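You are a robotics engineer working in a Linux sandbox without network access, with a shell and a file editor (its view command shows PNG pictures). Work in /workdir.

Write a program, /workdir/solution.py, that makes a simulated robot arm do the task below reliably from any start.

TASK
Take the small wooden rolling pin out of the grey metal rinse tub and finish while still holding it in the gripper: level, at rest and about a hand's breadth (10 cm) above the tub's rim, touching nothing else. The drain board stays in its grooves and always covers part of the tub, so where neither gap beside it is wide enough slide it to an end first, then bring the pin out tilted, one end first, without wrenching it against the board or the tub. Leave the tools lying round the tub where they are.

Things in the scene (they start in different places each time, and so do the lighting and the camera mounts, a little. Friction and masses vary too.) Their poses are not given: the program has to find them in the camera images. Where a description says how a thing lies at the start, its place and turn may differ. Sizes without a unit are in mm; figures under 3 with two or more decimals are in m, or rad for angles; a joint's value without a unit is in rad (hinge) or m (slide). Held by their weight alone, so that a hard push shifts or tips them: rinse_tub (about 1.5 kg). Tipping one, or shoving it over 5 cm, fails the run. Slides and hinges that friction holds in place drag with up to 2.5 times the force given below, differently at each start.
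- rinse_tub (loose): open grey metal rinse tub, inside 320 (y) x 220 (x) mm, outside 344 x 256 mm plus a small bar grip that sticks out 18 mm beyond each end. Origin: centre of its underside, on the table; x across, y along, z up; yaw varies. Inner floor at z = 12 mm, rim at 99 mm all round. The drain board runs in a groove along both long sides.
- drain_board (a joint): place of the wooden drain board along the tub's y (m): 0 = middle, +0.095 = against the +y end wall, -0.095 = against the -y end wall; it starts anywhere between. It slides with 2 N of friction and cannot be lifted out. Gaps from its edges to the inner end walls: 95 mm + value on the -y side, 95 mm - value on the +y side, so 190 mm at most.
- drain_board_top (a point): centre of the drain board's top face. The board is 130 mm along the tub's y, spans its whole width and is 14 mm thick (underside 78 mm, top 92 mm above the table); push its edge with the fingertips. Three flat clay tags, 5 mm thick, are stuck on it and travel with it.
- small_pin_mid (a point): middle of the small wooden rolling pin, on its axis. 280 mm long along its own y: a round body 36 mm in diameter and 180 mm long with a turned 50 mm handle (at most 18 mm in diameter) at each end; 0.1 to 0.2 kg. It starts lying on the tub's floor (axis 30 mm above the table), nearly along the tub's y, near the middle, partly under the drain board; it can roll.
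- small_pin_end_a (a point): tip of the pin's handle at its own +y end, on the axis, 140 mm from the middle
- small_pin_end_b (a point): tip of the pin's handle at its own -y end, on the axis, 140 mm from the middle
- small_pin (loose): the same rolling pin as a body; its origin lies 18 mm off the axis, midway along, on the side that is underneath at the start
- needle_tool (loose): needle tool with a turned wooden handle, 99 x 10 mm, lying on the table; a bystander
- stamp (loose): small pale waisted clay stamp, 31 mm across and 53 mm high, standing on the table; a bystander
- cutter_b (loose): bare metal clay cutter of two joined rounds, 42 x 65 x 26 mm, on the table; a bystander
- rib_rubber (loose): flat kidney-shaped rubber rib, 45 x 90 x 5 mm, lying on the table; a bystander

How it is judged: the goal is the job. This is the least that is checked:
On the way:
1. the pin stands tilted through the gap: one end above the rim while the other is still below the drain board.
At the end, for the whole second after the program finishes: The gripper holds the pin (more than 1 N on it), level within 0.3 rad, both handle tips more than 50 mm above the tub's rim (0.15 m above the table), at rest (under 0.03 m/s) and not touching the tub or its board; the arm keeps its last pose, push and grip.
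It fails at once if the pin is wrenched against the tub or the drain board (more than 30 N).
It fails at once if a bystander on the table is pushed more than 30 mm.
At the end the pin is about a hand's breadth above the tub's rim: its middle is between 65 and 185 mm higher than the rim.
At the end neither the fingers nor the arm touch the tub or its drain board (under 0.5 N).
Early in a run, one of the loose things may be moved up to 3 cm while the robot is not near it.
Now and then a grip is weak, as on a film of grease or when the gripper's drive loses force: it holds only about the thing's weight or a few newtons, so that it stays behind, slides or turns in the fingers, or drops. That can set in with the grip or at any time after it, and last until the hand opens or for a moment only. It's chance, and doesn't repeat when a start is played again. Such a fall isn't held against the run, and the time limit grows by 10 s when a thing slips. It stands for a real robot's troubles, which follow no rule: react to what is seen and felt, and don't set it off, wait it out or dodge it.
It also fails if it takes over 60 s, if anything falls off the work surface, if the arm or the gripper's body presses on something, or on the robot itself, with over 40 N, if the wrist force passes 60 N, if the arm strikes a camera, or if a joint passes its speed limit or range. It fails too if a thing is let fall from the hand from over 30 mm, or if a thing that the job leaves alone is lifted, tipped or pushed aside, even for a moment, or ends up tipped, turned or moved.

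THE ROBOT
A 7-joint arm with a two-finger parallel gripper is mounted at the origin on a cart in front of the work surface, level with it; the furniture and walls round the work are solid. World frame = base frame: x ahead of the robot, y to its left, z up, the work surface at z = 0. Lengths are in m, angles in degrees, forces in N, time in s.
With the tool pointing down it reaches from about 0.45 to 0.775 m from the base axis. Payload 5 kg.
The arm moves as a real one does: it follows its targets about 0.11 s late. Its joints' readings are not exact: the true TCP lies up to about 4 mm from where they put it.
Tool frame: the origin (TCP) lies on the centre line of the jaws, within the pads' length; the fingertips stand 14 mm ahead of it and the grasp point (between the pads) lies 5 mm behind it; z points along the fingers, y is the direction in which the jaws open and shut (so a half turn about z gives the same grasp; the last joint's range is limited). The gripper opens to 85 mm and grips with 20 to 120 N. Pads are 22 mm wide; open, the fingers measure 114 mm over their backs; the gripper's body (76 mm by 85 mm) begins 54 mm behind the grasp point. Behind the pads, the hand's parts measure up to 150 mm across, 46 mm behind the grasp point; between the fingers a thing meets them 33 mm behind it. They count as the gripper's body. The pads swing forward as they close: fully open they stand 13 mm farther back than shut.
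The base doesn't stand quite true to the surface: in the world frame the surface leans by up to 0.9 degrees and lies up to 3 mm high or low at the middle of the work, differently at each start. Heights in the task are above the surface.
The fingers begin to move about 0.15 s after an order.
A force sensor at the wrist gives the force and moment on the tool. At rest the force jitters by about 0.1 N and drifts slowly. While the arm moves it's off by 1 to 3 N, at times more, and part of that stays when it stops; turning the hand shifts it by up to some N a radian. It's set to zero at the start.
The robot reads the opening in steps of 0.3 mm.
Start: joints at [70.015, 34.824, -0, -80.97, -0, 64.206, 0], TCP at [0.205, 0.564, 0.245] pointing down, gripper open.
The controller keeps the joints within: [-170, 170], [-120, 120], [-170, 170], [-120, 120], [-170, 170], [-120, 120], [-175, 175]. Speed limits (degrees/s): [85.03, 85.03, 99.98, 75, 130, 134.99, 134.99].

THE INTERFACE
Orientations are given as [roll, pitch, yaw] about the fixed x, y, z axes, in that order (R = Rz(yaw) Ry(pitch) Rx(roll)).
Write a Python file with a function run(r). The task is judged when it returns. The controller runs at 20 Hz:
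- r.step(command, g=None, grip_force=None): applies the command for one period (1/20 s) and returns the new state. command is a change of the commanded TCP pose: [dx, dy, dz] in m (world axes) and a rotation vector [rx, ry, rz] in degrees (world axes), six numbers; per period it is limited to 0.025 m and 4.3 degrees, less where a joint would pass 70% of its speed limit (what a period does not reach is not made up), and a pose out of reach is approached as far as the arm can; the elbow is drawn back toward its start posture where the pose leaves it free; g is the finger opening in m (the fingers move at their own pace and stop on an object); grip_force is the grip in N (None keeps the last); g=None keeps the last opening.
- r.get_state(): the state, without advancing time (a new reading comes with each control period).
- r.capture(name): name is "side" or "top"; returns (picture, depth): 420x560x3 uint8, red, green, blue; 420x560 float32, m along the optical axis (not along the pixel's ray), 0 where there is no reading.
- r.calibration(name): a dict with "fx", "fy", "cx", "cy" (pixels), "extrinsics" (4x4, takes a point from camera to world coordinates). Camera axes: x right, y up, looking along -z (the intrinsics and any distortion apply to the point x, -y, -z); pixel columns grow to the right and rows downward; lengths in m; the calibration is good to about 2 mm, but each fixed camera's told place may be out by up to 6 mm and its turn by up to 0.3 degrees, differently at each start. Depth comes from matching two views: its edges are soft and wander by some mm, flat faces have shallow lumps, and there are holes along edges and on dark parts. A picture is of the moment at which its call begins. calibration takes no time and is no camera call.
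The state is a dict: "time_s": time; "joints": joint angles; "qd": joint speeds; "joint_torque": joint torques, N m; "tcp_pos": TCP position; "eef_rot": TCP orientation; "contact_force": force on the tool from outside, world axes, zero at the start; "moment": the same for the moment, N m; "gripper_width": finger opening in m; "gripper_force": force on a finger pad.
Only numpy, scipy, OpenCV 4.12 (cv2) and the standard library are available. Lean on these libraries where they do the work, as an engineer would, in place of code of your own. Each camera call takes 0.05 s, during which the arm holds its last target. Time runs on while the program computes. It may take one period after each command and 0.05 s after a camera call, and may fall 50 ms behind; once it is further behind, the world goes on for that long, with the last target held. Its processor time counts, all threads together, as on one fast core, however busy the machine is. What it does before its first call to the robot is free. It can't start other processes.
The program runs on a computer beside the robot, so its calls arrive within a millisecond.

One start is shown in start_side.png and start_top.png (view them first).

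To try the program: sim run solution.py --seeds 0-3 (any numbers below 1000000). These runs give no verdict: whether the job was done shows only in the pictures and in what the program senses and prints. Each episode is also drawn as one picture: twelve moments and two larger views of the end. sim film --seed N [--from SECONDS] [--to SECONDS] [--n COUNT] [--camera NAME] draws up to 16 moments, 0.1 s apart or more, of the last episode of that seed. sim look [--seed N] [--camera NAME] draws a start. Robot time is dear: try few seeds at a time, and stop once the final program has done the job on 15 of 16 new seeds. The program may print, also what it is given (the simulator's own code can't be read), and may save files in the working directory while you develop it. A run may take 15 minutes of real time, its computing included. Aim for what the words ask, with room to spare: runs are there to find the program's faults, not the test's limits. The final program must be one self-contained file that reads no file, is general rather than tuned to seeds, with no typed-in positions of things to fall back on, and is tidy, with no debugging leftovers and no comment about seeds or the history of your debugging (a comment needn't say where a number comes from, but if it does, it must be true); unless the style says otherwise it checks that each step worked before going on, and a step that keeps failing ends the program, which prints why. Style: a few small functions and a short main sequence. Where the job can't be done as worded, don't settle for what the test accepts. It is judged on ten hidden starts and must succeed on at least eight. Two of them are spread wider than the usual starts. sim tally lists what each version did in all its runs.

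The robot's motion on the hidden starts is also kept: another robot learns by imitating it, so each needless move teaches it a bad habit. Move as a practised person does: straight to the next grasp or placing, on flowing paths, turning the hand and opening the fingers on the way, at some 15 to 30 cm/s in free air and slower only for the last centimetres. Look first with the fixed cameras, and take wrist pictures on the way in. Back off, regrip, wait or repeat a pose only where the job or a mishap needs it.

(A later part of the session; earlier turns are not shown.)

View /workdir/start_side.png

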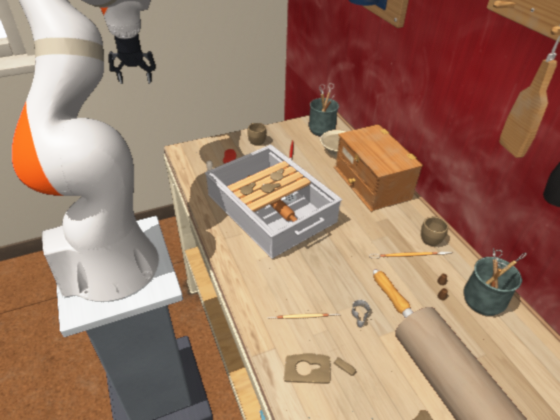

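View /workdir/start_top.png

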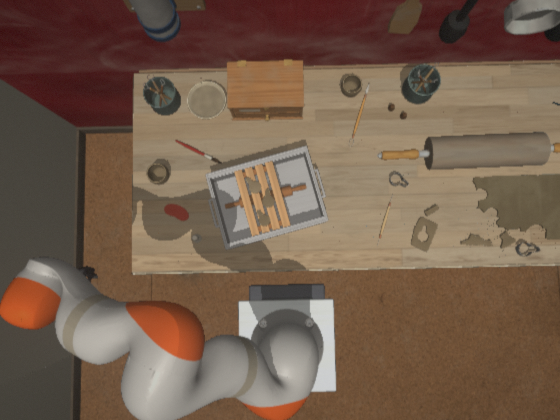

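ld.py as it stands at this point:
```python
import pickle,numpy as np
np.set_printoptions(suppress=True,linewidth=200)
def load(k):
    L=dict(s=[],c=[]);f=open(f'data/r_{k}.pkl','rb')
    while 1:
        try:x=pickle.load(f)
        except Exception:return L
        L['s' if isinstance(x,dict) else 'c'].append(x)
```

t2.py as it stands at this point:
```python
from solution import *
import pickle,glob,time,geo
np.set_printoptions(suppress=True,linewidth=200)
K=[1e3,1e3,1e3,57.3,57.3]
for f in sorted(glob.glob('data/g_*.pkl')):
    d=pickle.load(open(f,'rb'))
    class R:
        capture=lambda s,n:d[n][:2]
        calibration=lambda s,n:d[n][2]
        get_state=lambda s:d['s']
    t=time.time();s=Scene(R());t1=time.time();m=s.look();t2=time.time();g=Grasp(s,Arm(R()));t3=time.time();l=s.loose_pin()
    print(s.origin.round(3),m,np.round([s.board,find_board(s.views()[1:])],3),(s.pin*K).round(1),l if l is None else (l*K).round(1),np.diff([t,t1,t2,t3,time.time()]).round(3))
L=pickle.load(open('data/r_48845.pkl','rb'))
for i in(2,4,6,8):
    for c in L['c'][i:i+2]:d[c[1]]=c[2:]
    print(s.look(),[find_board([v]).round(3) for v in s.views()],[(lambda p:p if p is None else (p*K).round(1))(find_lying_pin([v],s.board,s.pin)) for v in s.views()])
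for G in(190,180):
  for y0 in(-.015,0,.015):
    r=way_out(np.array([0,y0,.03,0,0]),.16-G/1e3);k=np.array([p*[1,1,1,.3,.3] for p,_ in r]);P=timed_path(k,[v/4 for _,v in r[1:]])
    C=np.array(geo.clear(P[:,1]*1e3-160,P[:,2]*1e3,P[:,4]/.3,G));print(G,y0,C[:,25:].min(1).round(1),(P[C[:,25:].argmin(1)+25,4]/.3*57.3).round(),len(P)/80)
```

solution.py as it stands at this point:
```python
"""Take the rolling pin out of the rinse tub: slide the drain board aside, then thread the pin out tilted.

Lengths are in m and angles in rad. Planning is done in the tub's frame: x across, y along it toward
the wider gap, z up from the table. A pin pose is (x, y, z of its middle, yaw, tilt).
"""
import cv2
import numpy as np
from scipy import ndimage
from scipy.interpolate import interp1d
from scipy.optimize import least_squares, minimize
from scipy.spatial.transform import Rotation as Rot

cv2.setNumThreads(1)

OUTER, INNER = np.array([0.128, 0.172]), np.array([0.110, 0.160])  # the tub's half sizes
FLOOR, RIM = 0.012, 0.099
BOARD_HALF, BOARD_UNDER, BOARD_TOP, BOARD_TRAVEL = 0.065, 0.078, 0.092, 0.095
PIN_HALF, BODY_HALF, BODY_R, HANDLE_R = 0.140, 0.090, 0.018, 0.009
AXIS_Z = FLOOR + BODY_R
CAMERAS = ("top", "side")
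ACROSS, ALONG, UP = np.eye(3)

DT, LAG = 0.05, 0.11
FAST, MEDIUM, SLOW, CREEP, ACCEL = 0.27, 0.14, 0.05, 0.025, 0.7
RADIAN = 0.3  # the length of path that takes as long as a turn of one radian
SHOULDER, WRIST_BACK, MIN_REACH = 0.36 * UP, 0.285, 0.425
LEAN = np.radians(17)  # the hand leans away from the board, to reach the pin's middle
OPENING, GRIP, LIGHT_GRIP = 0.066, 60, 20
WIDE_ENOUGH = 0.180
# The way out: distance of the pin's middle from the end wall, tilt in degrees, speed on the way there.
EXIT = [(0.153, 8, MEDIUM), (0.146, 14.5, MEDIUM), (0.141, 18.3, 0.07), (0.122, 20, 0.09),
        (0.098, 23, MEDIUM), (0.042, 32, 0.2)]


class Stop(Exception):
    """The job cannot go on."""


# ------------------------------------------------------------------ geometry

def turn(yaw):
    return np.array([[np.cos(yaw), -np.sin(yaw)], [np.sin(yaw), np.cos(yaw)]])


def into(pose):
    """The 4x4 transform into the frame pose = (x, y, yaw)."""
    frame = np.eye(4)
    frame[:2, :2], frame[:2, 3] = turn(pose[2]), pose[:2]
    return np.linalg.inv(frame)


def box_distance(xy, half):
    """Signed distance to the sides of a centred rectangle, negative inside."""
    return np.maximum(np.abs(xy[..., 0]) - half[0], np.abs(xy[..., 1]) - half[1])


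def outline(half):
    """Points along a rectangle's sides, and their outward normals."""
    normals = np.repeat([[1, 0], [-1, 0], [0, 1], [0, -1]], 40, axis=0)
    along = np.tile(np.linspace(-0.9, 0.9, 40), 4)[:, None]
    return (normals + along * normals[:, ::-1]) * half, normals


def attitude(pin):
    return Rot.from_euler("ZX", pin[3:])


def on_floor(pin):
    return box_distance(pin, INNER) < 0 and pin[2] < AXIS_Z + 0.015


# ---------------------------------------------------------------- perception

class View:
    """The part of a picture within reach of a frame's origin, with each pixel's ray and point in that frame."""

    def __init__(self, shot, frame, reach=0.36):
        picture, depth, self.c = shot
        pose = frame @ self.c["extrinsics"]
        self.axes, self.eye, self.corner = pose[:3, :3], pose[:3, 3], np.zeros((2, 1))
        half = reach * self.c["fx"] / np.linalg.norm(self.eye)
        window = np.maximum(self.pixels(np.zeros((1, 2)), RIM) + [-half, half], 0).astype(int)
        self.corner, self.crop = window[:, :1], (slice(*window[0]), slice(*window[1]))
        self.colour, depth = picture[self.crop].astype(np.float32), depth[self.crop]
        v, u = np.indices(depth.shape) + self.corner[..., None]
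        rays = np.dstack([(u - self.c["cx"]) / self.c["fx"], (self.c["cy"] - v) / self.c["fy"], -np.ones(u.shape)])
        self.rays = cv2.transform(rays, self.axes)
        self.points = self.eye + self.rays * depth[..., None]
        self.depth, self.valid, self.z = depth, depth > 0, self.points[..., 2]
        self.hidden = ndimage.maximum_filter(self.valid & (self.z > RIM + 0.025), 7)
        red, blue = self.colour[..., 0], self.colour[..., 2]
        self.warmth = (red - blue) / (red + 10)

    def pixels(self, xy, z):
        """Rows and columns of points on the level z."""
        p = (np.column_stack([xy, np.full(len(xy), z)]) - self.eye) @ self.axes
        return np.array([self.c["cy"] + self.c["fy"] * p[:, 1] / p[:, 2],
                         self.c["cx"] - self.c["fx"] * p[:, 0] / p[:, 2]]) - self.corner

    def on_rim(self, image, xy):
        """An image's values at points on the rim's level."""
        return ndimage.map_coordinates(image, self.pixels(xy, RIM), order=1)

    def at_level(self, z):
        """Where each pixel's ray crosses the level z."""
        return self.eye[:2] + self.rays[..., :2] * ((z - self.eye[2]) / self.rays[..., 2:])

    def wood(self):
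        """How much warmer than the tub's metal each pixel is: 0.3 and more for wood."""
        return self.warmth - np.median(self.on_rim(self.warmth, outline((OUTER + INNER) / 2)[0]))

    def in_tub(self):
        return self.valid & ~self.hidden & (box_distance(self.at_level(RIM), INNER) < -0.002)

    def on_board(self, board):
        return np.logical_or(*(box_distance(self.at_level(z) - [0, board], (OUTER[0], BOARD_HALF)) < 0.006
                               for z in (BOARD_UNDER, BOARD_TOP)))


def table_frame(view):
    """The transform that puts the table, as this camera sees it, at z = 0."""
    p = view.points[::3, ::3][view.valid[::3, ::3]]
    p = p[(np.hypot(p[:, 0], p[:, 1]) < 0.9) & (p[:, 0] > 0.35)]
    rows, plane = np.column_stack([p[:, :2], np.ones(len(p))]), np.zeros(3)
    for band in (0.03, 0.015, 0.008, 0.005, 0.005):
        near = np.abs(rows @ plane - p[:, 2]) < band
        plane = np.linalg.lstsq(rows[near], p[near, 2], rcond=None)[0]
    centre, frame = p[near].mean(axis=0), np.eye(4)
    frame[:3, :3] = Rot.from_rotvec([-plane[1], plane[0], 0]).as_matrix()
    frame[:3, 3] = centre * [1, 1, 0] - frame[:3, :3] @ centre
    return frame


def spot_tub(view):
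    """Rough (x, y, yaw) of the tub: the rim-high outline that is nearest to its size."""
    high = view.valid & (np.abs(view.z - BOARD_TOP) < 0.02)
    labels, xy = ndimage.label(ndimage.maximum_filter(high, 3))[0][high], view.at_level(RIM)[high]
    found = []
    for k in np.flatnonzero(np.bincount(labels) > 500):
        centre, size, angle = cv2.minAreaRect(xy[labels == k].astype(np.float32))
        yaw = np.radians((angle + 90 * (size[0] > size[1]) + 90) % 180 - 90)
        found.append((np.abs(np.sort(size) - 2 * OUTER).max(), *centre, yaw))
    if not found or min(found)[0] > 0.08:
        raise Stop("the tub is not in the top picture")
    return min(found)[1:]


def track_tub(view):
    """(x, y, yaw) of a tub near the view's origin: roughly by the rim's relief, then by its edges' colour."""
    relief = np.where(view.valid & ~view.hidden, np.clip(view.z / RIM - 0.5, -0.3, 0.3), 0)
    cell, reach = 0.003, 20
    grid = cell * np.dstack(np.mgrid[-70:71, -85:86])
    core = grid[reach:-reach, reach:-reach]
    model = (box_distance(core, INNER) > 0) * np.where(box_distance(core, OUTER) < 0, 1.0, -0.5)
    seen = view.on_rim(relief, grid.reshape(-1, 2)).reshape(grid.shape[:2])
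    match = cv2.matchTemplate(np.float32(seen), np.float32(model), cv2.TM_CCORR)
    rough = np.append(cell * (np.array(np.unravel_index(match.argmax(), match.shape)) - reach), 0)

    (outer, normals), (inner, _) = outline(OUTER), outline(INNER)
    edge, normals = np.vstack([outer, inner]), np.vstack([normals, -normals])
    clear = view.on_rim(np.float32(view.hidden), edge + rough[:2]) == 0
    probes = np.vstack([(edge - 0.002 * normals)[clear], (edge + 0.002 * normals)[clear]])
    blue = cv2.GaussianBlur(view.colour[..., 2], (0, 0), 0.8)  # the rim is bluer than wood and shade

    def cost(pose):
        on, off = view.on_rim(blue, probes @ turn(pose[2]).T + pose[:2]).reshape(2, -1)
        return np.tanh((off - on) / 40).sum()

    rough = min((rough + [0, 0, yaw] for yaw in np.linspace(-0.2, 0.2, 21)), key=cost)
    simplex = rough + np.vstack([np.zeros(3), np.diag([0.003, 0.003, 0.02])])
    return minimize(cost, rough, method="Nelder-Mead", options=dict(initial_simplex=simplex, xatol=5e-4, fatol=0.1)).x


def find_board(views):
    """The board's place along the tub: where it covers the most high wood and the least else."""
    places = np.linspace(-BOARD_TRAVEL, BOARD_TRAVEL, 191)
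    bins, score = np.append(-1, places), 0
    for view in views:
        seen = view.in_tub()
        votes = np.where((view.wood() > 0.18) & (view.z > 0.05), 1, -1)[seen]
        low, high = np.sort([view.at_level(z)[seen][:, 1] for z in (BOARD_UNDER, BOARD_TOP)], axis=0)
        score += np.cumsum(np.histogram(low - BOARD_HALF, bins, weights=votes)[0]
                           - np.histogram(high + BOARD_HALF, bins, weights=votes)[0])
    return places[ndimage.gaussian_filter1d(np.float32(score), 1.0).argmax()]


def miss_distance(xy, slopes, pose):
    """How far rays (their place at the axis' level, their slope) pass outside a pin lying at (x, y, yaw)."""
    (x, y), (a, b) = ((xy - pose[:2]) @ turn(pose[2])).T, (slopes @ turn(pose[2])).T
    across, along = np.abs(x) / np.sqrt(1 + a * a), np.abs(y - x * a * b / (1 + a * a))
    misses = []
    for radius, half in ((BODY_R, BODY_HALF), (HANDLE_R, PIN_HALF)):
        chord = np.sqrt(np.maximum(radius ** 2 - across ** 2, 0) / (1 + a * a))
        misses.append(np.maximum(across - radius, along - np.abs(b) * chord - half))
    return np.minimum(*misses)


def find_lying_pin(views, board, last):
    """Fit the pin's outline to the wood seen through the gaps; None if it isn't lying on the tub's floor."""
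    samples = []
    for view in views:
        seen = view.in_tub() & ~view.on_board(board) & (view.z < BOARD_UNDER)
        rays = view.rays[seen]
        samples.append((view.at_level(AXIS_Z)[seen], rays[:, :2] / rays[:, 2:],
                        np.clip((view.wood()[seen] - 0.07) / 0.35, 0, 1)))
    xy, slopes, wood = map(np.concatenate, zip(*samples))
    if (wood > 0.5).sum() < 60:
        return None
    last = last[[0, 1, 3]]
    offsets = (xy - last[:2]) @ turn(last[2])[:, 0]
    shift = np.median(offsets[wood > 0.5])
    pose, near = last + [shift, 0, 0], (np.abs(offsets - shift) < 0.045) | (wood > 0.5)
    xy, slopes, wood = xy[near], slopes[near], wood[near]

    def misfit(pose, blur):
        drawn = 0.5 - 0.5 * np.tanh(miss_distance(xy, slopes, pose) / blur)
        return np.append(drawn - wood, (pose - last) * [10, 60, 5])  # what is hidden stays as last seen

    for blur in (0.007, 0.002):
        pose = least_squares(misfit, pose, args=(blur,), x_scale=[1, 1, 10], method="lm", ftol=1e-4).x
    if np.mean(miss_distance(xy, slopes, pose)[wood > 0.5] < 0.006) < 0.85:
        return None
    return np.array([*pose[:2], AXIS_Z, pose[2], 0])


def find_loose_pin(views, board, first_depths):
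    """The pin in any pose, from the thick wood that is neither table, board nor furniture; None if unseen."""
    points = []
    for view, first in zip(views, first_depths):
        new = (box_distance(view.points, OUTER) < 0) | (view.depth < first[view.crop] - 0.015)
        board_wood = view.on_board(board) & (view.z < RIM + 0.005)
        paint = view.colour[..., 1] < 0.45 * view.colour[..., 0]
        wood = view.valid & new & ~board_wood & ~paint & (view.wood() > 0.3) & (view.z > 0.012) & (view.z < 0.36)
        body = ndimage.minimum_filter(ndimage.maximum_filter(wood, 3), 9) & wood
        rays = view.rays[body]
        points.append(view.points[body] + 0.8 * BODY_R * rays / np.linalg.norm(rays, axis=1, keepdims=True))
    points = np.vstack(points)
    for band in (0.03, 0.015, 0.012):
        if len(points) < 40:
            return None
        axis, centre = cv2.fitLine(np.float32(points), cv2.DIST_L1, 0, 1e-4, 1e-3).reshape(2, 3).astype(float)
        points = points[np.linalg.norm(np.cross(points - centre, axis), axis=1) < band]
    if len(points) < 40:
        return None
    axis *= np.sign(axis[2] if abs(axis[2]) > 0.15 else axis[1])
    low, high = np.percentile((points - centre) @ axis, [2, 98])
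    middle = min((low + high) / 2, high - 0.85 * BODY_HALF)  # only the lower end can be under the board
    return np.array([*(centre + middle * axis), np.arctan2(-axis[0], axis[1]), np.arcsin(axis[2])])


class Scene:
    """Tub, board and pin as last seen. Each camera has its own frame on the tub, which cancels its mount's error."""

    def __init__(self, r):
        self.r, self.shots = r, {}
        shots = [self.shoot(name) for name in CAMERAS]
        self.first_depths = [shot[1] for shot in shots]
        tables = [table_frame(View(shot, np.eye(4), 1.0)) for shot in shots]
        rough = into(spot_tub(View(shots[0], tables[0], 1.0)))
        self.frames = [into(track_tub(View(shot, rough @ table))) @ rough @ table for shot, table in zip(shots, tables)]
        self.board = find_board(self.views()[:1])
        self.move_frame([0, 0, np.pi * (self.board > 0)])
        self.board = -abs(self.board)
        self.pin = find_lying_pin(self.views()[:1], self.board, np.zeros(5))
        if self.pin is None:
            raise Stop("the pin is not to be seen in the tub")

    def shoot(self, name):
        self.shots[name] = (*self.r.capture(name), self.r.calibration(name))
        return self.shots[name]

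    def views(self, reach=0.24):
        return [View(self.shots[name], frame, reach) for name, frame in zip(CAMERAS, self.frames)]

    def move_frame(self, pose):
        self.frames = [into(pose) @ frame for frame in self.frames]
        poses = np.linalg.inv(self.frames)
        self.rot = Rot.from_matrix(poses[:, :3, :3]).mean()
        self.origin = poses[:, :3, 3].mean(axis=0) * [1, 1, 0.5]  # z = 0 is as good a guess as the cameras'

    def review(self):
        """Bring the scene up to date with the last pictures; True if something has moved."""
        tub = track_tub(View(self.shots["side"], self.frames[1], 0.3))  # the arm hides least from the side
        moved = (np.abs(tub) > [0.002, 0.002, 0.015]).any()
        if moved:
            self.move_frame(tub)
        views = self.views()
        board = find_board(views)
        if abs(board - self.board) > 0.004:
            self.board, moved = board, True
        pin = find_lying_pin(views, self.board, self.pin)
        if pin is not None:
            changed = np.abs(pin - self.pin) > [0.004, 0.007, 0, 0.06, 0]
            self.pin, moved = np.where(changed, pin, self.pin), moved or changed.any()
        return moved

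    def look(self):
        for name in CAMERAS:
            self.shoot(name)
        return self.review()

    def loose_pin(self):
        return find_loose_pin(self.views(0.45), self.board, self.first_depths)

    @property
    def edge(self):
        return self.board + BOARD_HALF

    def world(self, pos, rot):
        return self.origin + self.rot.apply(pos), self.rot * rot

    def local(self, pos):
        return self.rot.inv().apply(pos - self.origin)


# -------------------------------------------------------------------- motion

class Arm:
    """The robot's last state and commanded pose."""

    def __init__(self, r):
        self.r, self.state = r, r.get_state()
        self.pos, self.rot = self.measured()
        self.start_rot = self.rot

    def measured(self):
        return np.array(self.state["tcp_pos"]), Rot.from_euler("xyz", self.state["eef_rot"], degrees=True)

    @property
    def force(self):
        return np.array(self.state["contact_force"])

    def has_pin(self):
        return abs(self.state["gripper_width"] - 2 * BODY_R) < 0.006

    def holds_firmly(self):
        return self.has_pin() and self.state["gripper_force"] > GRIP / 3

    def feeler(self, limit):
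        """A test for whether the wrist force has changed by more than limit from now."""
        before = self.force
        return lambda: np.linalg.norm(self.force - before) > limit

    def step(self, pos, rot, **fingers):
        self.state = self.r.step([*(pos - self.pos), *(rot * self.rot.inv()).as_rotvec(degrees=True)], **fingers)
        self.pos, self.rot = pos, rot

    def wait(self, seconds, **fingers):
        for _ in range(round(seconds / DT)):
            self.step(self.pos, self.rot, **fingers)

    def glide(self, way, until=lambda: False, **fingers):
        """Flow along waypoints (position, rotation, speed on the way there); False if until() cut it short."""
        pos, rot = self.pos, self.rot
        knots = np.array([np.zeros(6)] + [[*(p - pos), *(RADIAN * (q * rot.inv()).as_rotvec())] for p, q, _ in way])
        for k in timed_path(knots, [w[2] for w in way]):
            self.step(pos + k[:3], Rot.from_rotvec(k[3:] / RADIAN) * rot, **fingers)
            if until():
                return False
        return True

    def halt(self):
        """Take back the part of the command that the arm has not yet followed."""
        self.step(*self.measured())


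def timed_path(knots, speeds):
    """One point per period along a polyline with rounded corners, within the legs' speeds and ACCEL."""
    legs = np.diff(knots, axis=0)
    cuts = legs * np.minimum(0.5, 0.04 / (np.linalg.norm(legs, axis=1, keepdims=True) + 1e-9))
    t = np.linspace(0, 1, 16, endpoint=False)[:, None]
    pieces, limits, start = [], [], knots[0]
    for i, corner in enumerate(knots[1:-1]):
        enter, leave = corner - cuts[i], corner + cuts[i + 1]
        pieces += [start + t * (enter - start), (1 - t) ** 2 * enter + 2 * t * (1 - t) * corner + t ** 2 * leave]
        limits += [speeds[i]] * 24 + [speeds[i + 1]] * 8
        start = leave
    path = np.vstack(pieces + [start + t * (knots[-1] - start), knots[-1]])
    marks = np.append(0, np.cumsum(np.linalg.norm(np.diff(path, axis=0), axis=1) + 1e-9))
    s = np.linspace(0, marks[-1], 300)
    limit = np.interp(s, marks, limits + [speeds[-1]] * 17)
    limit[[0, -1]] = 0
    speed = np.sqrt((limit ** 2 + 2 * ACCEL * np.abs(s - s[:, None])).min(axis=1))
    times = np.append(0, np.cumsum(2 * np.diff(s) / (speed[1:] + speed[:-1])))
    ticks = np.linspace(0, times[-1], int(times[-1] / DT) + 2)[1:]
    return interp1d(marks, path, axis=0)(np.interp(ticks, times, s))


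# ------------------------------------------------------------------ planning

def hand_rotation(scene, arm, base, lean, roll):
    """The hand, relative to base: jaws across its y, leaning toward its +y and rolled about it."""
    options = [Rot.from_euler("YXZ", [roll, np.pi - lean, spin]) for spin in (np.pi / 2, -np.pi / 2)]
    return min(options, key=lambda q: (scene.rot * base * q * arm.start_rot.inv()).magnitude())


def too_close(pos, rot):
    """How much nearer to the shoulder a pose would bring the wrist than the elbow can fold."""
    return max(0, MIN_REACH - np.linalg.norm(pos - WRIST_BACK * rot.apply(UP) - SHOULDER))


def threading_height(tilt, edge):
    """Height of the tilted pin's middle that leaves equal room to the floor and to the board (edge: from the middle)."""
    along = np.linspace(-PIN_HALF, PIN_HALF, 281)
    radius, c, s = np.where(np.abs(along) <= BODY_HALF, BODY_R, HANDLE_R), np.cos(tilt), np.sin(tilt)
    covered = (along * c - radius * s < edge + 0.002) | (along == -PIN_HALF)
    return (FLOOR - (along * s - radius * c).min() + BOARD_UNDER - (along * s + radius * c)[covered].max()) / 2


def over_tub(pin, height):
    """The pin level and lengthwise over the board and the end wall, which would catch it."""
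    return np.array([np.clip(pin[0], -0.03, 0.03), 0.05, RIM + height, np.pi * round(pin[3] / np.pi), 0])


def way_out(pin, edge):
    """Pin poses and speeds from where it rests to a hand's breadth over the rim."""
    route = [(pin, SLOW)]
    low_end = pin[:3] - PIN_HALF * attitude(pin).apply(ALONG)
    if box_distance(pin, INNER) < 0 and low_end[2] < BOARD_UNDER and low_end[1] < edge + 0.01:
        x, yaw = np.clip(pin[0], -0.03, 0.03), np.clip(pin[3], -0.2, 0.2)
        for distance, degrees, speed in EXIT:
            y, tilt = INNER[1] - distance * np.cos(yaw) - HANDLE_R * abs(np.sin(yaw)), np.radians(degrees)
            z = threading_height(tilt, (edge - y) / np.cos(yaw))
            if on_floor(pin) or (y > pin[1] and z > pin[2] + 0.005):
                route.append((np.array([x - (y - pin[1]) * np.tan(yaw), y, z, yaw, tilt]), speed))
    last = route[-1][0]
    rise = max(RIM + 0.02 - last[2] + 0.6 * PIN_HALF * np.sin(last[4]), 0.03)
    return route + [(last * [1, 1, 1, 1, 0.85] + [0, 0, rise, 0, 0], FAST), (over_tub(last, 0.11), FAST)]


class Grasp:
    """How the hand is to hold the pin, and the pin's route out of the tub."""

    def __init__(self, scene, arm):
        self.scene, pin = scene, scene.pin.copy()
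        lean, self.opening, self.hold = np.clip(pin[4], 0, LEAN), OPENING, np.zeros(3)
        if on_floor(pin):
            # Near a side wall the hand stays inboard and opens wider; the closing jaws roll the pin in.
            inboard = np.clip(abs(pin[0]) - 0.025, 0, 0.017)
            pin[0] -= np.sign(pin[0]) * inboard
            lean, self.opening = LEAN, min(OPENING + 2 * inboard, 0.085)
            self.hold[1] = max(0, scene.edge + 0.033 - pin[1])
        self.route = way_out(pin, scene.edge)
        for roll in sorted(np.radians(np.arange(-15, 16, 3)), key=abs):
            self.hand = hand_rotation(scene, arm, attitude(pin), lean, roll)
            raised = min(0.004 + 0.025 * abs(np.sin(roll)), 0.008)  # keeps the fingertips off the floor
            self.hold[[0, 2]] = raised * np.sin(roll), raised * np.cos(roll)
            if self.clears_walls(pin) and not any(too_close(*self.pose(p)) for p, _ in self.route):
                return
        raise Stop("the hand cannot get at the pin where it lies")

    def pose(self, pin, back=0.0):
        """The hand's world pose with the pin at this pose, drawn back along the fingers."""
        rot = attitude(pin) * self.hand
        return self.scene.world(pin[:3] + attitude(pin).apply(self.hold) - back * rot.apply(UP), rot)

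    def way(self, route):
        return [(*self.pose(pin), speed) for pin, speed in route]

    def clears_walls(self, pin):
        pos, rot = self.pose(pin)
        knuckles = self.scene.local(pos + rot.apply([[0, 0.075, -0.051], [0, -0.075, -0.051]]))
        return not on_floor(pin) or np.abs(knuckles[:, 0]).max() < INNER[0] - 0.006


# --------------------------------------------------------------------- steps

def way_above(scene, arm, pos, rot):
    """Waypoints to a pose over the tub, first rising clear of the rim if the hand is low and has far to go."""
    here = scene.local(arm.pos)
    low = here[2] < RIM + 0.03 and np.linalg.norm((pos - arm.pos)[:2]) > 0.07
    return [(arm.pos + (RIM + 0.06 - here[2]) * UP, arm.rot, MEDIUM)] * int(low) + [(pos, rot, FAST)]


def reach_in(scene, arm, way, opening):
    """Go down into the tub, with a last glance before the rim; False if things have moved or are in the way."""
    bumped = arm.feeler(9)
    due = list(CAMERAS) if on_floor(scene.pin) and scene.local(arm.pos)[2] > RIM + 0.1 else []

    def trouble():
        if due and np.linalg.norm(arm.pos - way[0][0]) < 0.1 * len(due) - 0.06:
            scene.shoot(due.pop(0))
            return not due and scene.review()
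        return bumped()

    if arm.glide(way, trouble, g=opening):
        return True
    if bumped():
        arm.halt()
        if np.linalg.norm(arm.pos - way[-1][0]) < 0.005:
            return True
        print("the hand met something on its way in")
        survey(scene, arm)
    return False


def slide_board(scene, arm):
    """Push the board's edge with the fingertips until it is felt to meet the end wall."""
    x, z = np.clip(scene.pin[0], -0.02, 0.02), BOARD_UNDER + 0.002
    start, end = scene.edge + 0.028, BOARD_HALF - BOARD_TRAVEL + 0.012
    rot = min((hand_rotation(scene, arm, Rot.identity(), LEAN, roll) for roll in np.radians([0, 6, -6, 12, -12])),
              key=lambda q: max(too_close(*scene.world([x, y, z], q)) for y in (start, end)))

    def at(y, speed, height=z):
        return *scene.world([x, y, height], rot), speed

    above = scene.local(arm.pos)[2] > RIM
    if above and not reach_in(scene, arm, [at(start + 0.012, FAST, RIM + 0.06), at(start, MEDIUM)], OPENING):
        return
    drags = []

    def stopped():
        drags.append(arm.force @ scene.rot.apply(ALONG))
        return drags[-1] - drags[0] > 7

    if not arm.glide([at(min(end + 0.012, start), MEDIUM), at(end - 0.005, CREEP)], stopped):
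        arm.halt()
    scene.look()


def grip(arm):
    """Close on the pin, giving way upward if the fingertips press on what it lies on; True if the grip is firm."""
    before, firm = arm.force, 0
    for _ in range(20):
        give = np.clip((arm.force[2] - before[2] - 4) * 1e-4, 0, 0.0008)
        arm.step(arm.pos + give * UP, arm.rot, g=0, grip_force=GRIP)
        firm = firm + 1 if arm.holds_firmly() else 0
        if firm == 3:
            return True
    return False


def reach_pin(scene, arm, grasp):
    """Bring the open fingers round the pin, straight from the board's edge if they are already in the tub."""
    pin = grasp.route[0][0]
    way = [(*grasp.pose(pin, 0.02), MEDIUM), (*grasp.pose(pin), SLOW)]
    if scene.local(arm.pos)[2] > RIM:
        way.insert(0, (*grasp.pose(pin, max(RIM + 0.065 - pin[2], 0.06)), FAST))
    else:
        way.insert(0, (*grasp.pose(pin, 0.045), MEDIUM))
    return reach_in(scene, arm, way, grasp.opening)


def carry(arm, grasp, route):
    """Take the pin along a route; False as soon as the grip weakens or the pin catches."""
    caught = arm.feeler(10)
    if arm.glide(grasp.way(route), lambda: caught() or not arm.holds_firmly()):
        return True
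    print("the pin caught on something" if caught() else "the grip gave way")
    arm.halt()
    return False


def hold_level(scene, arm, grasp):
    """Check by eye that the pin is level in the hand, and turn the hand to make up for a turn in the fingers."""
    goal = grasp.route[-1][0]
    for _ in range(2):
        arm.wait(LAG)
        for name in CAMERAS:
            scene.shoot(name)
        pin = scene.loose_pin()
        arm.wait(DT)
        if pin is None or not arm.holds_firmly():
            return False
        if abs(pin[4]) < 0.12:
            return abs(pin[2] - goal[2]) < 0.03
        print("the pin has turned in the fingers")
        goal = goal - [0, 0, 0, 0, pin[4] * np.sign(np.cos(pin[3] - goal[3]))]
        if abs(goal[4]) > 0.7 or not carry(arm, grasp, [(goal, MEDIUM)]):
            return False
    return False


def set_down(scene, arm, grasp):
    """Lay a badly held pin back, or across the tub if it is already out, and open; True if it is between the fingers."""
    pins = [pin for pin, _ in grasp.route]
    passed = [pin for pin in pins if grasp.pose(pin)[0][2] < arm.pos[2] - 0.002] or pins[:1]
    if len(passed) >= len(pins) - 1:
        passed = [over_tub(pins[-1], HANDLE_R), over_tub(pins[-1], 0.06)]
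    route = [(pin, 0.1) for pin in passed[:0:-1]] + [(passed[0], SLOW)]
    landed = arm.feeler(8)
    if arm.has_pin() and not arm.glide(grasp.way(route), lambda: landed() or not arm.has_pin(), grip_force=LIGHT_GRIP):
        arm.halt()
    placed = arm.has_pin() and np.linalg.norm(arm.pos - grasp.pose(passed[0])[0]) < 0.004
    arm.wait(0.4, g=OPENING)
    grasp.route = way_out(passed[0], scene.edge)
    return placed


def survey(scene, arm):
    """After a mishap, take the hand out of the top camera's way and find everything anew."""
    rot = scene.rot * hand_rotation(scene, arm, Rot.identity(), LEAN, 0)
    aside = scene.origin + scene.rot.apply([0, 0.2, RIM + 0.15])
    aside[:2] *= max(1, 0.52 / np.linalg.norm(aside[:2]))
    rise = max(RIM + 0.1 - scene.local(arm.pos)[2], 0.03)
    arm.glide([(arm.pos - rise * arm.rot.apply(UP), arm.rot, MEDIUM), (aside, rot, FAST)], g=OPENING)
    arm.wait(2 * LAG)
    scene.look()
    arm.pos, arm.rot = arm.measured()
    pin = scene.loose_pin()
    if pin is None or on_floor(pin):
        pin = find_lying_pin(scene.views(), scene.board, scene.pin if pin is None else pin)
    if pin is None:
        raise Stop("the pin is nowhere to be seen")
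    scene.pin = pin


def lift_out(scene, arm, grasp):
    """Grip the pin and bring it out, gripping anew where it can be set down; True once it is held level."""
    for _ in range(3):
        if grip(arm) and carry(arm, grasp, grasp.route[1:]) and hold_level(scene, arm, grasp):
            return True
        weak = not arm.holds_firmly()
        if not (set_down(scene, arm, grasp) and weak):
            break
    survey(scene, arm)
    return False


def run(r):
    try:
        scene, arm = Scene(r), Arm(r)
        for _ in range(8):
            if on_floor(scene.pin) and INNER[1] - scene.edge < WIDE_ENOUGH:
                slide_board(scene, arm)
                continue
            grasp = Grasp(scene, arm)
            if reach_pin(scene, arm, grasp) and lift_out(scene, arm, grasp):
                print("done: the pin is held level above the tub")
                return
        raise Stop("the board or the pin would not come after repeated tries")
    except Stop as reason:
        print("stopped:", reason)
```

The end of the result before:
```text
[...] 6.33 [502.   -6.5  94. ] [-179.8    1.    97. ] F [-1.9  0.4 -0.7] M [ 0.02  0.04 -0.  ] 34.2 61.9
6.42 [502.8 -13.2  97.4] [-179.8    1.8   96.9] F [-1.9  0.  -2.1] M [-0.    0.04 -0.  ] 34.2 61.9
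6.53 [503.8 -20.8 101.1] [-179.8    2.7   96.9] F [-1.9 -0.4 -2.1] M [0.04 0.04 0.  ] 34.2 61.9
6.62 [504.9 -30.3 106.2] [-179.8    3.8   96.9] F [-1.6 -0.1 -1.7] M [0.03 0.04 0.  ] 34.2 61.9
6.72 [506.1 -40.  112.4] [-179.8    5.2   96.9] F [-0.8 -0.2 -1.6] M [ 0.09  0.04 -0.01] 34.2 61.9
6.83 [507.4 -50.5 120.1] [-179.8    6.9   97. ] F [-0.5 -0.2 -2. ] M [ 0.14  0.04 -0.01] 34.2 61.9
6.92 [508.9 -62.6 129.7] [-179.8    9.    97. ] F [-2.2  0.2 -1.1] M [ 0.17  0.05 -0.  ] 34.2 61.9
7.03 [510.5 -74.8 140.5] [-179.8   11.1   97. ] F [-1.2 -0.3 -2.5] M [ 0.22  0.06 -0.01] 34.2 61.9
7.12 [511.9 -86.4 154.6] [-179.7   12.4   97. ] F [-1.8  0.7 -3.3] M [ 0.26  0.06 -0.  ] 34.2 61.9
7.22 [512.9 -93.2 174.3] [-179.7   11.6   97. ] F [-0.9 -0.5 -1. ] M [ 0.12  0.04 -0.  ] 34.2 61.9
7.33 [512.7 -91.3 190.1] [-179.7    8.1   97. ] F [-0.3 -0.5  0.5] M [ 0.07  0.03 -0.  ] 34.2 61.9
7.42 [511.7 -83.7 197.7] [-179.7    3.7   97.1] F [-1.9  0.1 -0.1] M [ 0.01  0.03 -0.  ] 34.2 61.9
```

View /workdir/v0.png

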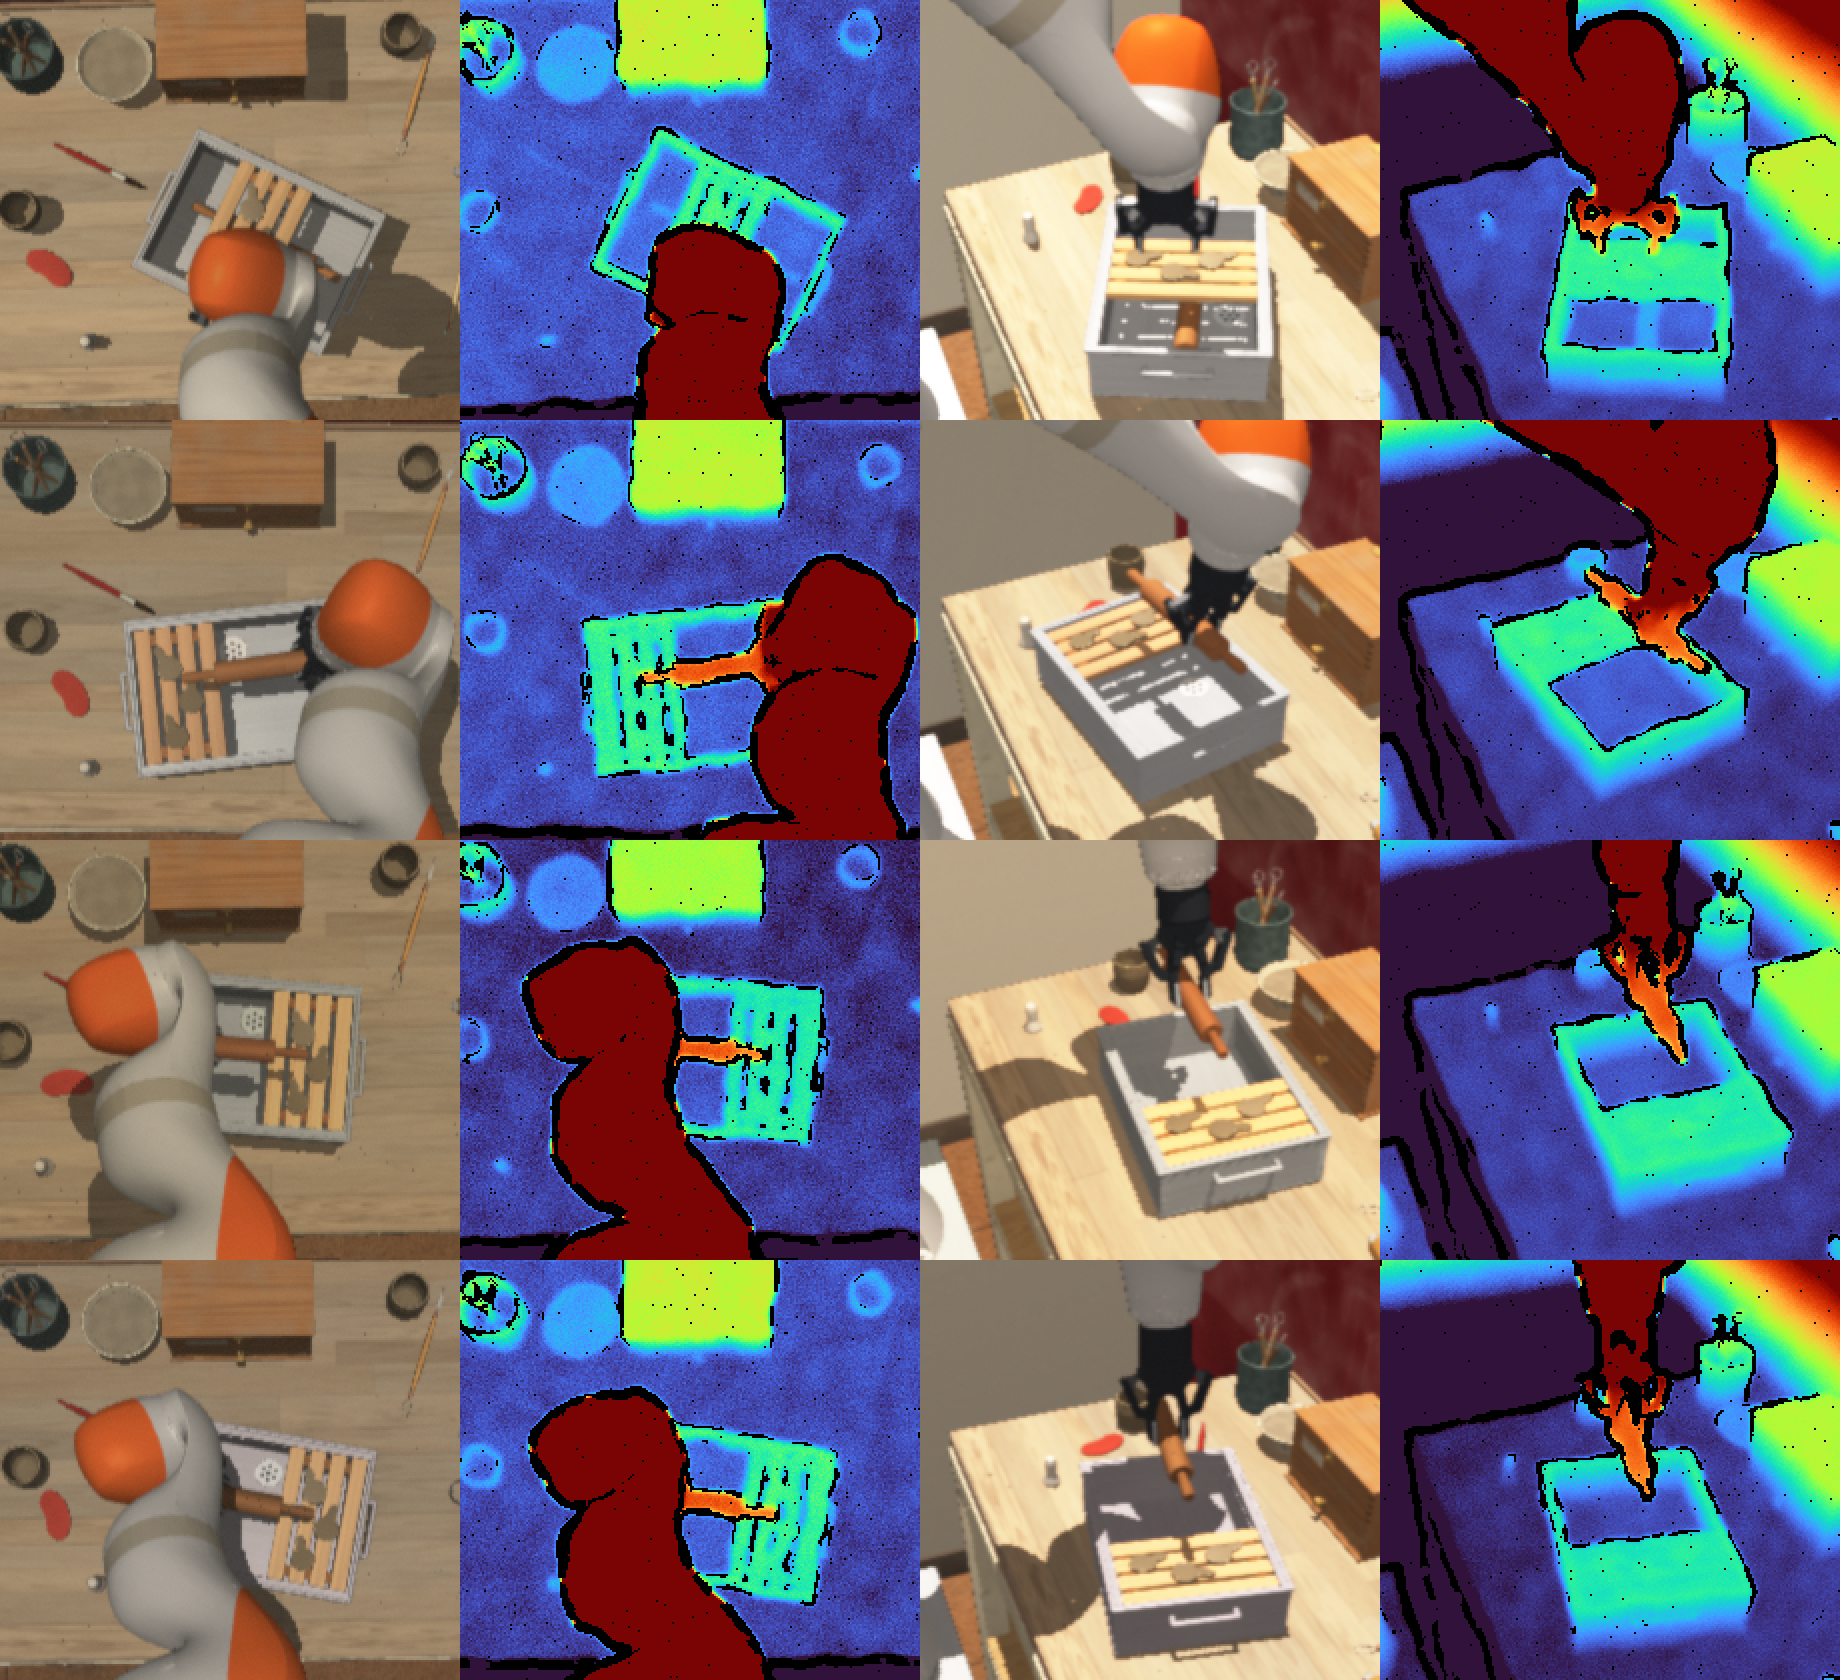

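```bash
cd /workdir; cat > ed.py <<'E'
s=open('solution.py').read()
def rep(a,b):
    global s
    assert s.count(a)==1,(s.count(a),a);s=s.replace(a,b)
def span(a,b,new):
    global s
    i=s.index(a);j=s.index(b,i);s=s[:i]+new+s[j:]
def save(): open('solution.py','w').write(s);open('dev.py','w').write(s+open('log.py').read())
E
python3 - <<'E'
from ed import *
span('    relief = np.where','    (outer, normals), (inner','''    cell, reach = 0.003, 18
    grid = cell * np.dstack(np.mgrid[-70:71, -85:86])
    cells = np.rint((view.points[..., :2] - grid[0, 0]) / cell).astype(int)
    mapped = view.valid & ~view.hidden & (box_distance(view.points, grid[-1, -1]) < 0)
    relief = np.zeros(grid.shape[:2], np.float32)
    relief[tuple(cells[mapped & (view.z < 0.025)].T)] = -1
    relief[tuple(cells[mapped & (view.z > BOARD_UNDER)].T)] = 1
    core = grid[reach:-reach, reach:-reach]
    model = (box_distance(core, INNER) > 0) * np.where(box_distance(core, OUTER) < 0, 1.0, -0.3)
    match = cv2.matchTemplate(relief, np.float32(model), cv2.TM_CCORR)
    rough = np.append(cell * (np.array(np.unravel_index(match.argmax(), match.shape)) - reach), 0)

''')
span('        body = ndimage.minimum_filter','    axis *= np.sign','''        body = ndimage.minimum_filter(ndimage.maximum_filter(wood, 3), 8) & wood
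        points.append(view.points[body])
    points = np.vstack(points)
    if len(points) < 40:
        return None
    axis, centre = cv2.fitLine(np.float32(points), cv2.DIST_L1, 0, 1e-4, 1e-3).reshape(2, 3).astype(float)
    sideways = np.linalg.svd(axis[None])[2][1:]

    def line(change):
        direction = axis + change[:2] @ sideways / BODY_HALF
        return direction / np.linalg.norm(direction), centre - 0.8 * BODY_R * UP + change[2:] @ sideways

    def off_surface(change):
        direction, point = line(change)
        return np.linalg.norm(np.cross(points - point, direction), axis=1) - BODY_R

    fit = least_squares(off_surface, np.zeros(4), loss="cauchy", f_scale=0.003, x_scale=0.01)
    points, (axis, centre) = points[np.abs(fit.fun) < 0.008], line(fit.x)
    if len(points) < 40:
        return None
''')
span('    def review(self)','        views = self.views()','''    def tub_shift(self):
        """How the tub has moved, seen from the side, where the arm hides least of it."""
        return track_tub(View(self.shots["side"], self.frames[1], 0.3))

    def review(self):
        """Bring the scene up to date with the last pictures; True if something has moved."""
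        shift = self.tub_shift()
        moved = (np.abs(shift) > [0.002, 0.002, 0.015]).any()
        if moved:
            self.move_frame(shift)
''')
rep("        self.start_rot = self.rot\n","        self.start_rot, self.trail = self.rot, [self.pos] * 8\n")
rep("        self.pos, self.rot = pos, rot\n","        self.pos, self.rot, self.trail = pos, rot, self.trail[1:] + [pos]\n")
rep('''        self.step(*self.measured())
''','''        self.step(*self.measured())

    def strayed(self):
        """Whether the hand is off the commanded path, as it is when the controller has cut commands short."""
        path = np.linspace(self.trail[:-1], self.trail[1:], 8)
        return np.linalg.norm(path - self.state["tcp_pos"], axis=2).min() > 0.005

    def settle(self):
        """Come to rest and count commands from where the hand really is."""
        self.wait(3 * LAG)
        self.pos, self.rot = self.measured()
        self.trail = [self.pos] * 8
''')
span('def way_above','def grip(','''def swing(arm, pos, rot):
    """Waypoints to a pose in free air: straight, but bowed away from the base as far as the elbow needs."""
    spin = (rot * arm.rot.inv()).as_rotvec()
    shares = np.linspace(0, 1, 2 + int(np.linalg.norm(pos - arm.pos) / 0.1))[1:]
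    poses = [(arm.pos + t * (pos - arm.pos), Rot.from_rotvec(t * spin) * arm.rot) for t in shares]
    outward = (arm.pos + pos) * [1, 1, 0]
    bow = 1.6 * max(too_close(*pose, margin=0.015) for pose in poses) * outward / np.linalg.norm(outward)
    return [(p + np.sin(np.pi * t) * bow, q, FAST) for t, (p, q) in zip(shares, poses)]


def reach_in(scene, arm, above, way, opening):
    """Go by the pose above (if any) down a way, with a last glance; False if things have moved or are in the way."""
    bumped = arm.feeler(9)
    due = list(CAMERAS) if above and on_floor(scene.pin) and np.linalg.norm(arm.pos - above[0]) > 0.25 else []

    def trouble():
        if due and np.linalg.norm(arm.pos - above[0]) < GLANCE_AT[due[0]]:
            scene.shoot(due.pop(0))
            return not due and scene.review()
        return bumped() or arm.strayed()

    if arm.glide((swing(arm, *above) if above else []) + way, trouble, g=opening):
        return True
    if bumped():
        arm.halt()
        if np.linalg.norm(arm.pos - way[-1][0]) < 0.005:
            return True
        print("the hand met something on its way in")
        survey(scene, arm)
    elif arm.strayed():
        arm.settle()
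    return False


def slide_board(scene, arm):
    """Push the board's edge with the fingertips until it is felt to meet the end wall.

    The tub slides almost as easily as the board, so the fingers bear down as they push: they sink a little
    along the edge, and also lean over it if the tub has been seen to come along.
    """
    x, lean = np.clip(scene.pin[0], -0.02, 0.02), -LEAN * (scene.shoved > 0.01)
    touch, end = scene.edge + PAD_HALF, BOARD_HALF - BOARD_TRAVEL + PAD_HALF
    start, stop = touch + 0.018, end - 0.006
    rot = min((hand_rotation(scene, arm, Rot.identity(), lean, roll) for roll in np.radians([0, 5, -5, 10, -10])),
              key=lambda q: max(too_close(*scene.world([x, y, BOARD_TOP], q)) for y in (start, stop)))

    def at(y, speed):
        return *scene.world([x, y, BOARD_UNDER + np.interp(y, [stop, start], [-0.002, 0.009])], rot), speed

    above = scene.world([x, start + 0.004, RIM + 0.06], rot) if scene.local(arm.pos)[2] > RIM else None
    if not reach_in(scene, arm, above, [at(start, MEDIUM)], OPENING):
        return
    free, origin, drags = np.array(arm.state["moment"]), scene.origin, []
    glances = [touch - 0.015] if touch - end > 0.03 else []

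    def finished():
        y, drag = scene.local(arm.measured()[0])[1], abs((arm.state["moment"] - free) @ scene.rot.apply(ACROSS))
        if glances and y < glances[0]:
            glances.pop()
            scene.shoot("side")
            return scene.tub_shift()[1] < -0.006
        if drag > 0.2:  # N m: the wrist's moment is steadier than its force
            drags.append(drag)
        return y < end + 0.01 and len(drags) > 2 and drag > min(np.median(drags) + 0.25, 1.5)

    if not arm.glide([at(end + 0.005, MEDIUM), at(stop, CREEP)], finished):
        arm.halt()
    scene.look()
    scene.shoved += np.linalg.norm(scene.origin - origin)
    if scene.shoved > 0.035 and not scene.gap_is_wide():
        raise Stop("the tub slides instead of the board")


''')
span('    if scene.local(arm.pos)[2] > RIM:\n        way.insert','def carry','''    if scene.local(arm.pos)[2] < RIM:
        return reach_in(scene, arm, None, [(*grasp.pose(pin, 0.04), FAST)] + way, grasp.opening)
    return reach_in(scene, arm, grasp.pose(pin, max(RIM + 0.065 - pin[2], 0.06)), way, grasp.opening)


''')
span('def too_close','def threading','''def too_close(pos, rot, margin=0.0):
    """How much nearer to the shoulder a pose would bring the wrist than the elbow can fold."""
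    return max(0, MIN_REACH + margin - np.linalg.norm(pos - WRIST_BACK * rot.apply(UP) - SHOULDER))


''')
rep("self.r, self.shots = r, {}","self.r, self.shots, self.shoved = r, {}, 0.0")
rep("    def world(self","    def gap_is_wide(self):\n        return INNER[1] - self.edge > WIDE_ENOUGH\n\n    def world(self")
rep("INNER[1] - scene.edge < WIDE_ENOUGH:","not scene.gap_is_wide():")
rep("WIDE_ENOUGH = 0.180\n",'WIDE_ENOUGH = 0.1795  # a gap that leaves 4 mm all round the pin at the tightest point\nGLANCE_AT = {"top": 0.12, "side": 0.04}  # how far before turning down into the tub each last picture is taken\n')
rep("OPENING, GRIP, LIGHT_GRIP = 0.066, 60, 20","PAD_HALF, OPENING, GRIP, LIGHT_GRIP = 0.011, 0.066, 60, 20")
rep("0.05, 0.025, 0.7","0.06, 0.03, 0.7")
rep('''    arm.wait(2 * LAG)
    scene.look()
    arm.pos, arm.rot = arm.measured()
''','''    arm.settle()
    scene.look()
''')
save()
E
cat > t3.py <<'E'
from solution import *
from ld import load
import sys
K=[1e3,1e3,1e3,57.3,57.3];f=lambda p:p if p is None else (p*K).round(1)
for k in sys.argv[1:]:
    C=load(k)['c'];d={c[1]:c[2:] for c in C[:2]}
    class R:
        capture=lambda s,n:d[n][:2]
        calibration=lambda s,n:d[n][2]
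    s=Scene(R());print(k,s.board,f(s.pin))
    for c in C[2:]:
        d[c[1]]=c[2:];s.shoot(c[1])
        if c[1]=='top':continue
        a=s.tub_shift();err=[]
        for j in range(12):
            o=[.032*np.cos(j*.52),.032*np.sin(j*.52),(j%3-1)*.06]
            F=into(track_tub(View(s.shots['side'],into(o)@s.frames[1],.3)))@into(o)@np.linalg.inv(into(a));err.append(np.linalg.norm(F[:2,3])*1e3)
        s.review();print(' ',round(c[0],2),(a*[1e3,1e3,57.3]).round(1),np.sort(err)[-3:].round(1),round(s.board,3),f(find_lying_pin(s.views(),s.board,s.pin)),f(s.loose_pin()))
E
python3 t3.py 48845 54814 58932 99313; python3 t2.py 2>&1 | head -6
```

```text
48845 -0.093 [-11.1  -5.   30.   -1.    0. ]
  2.52 [-0.3 -1.   0.2] [0.1 0.1 0.1] -0.093 [-10.6  -5.9  30.   -1.8   0. ] [-10.6  11.7  29.7   5.1   7.9]
  8.12 [ 0.6 42.5 -0.8] [ 0.3  0.3 27.4] -0.093 None [-20.3  65.5 214.9   2.5   2.7]
  9.28 [-0. -0. -0.] [0.1 0.1 0.2] -0.093 None [-21.1  63.7 212.7   2.6   2.7]
54814 -0.035 [-6.5  7.7 30.   0.4  0. ]
  2.52 [-0.1  0.1  0. ] [0.1 0.1 0.1] -0.035 [-5.3  8.7 30.   0.1  0. ] [-10.   -0.   22.9   2.    3.3]
  4.97 [ 0.  0. -0.] [0.1 0.1 0.2] -0.093 None None
  9.57 [-0.1 -0.7  0.1] [0.1 0.1 0.1] -0.093 None [-14.9 -10.9 207.3 -13.9   2.7]
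  10.72 [-0.1 -0.7  0. ] [0.1 0.1 0.1] -0.093 None [-21.1 -35.  206.3 -17.7   3.6]
58932 -0.018000000000000002 [-13.2   6.5  30.   -1.9   0. ]
  2.94 [ 0.   0.5 -0. ] [0.1 0.1 0.1] -0.018 [-10.9   6.9  30.   -2.2   0. ] [-143.4 -178.9   59.9  -27.4   -6.1]
99313 -0.076 [-5.8 -3.7 30.   1.6  0. ]
  2.53 [ 0.2  0.3 -0.1] [0.2 0.3 0.3] -0.076 [-3.1 -2.9 30.   2.6  0. ] [207.2  90.5  59.1 -79.3   6.3]
  4.48 [ 0.4 -4.7 -0. ] [0.2 0.2 0.2] -0.092 [-3.6 -1.3 30.   3.7  0. ] None
  9.03 [ 0.  -0.5 -0. ] [0.2 0.2 0.2] -0.092 None [-11.8  -5.1 205.  -13.7   7.7]
  9.78 [-0.1 -0.2 -0. ] [0.1 0.1 0.1] -0.092 None [-17.5 -19.1 215.2 -14.8  -4.8]
  10.93 [-0.1 -0.2 -0. ] [0.1 0.1 0.1] -0.092 None [-21.8 -16.9 214.9  -5.7  -6.1]
[0.479 0.141 0.002] False [-0.084 -0.082] [-24.6   0.8  30.   15.6   0. ] [-47.4   2.2  40.1  16.2   6.9] [0.068 0.02  0.001 0.025]
[0.512 0.019 0.001] False [-0.018 -0.023] [-13.1   6.5  30.   -1.9   0. ] [-9.3 17.9 34.1 -1.2 -3.6] [0.069 0.021 0.001 0.023]
[ 0.539  0.019 -0.002] False [-0.035 -0.033] [-6.6  7.7 30.   0.3  0. ] [-9.6  1.5 25.1  1.8  5. ] [0.061 0.02  0.001 0.03 ]
[ 0.499  0.019 -0.001] False [-0.076 -0.076] [-5.9 -3.7 30.   1.6  0. ] [-23.7  -1.9  33.    4.5  10.9] [0.065 0.02  0.001 0.029]
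[0.485 0.007 0.001] False [-0.02  -0.023] [ 8.6 -6.9 30.   3.1  0. ] [29.6 16.5 27.1 30.1  3.4] [0.063 0.023 0.001 0.024]
[0.477 0.111 0.   ] False [-0.093 -0.095] [-11.   -5.   30.   -1.1   0. ] [ 2.2  7.  30.7  8.2  0.3] [0.062 0.021 0.001 0.024]
```

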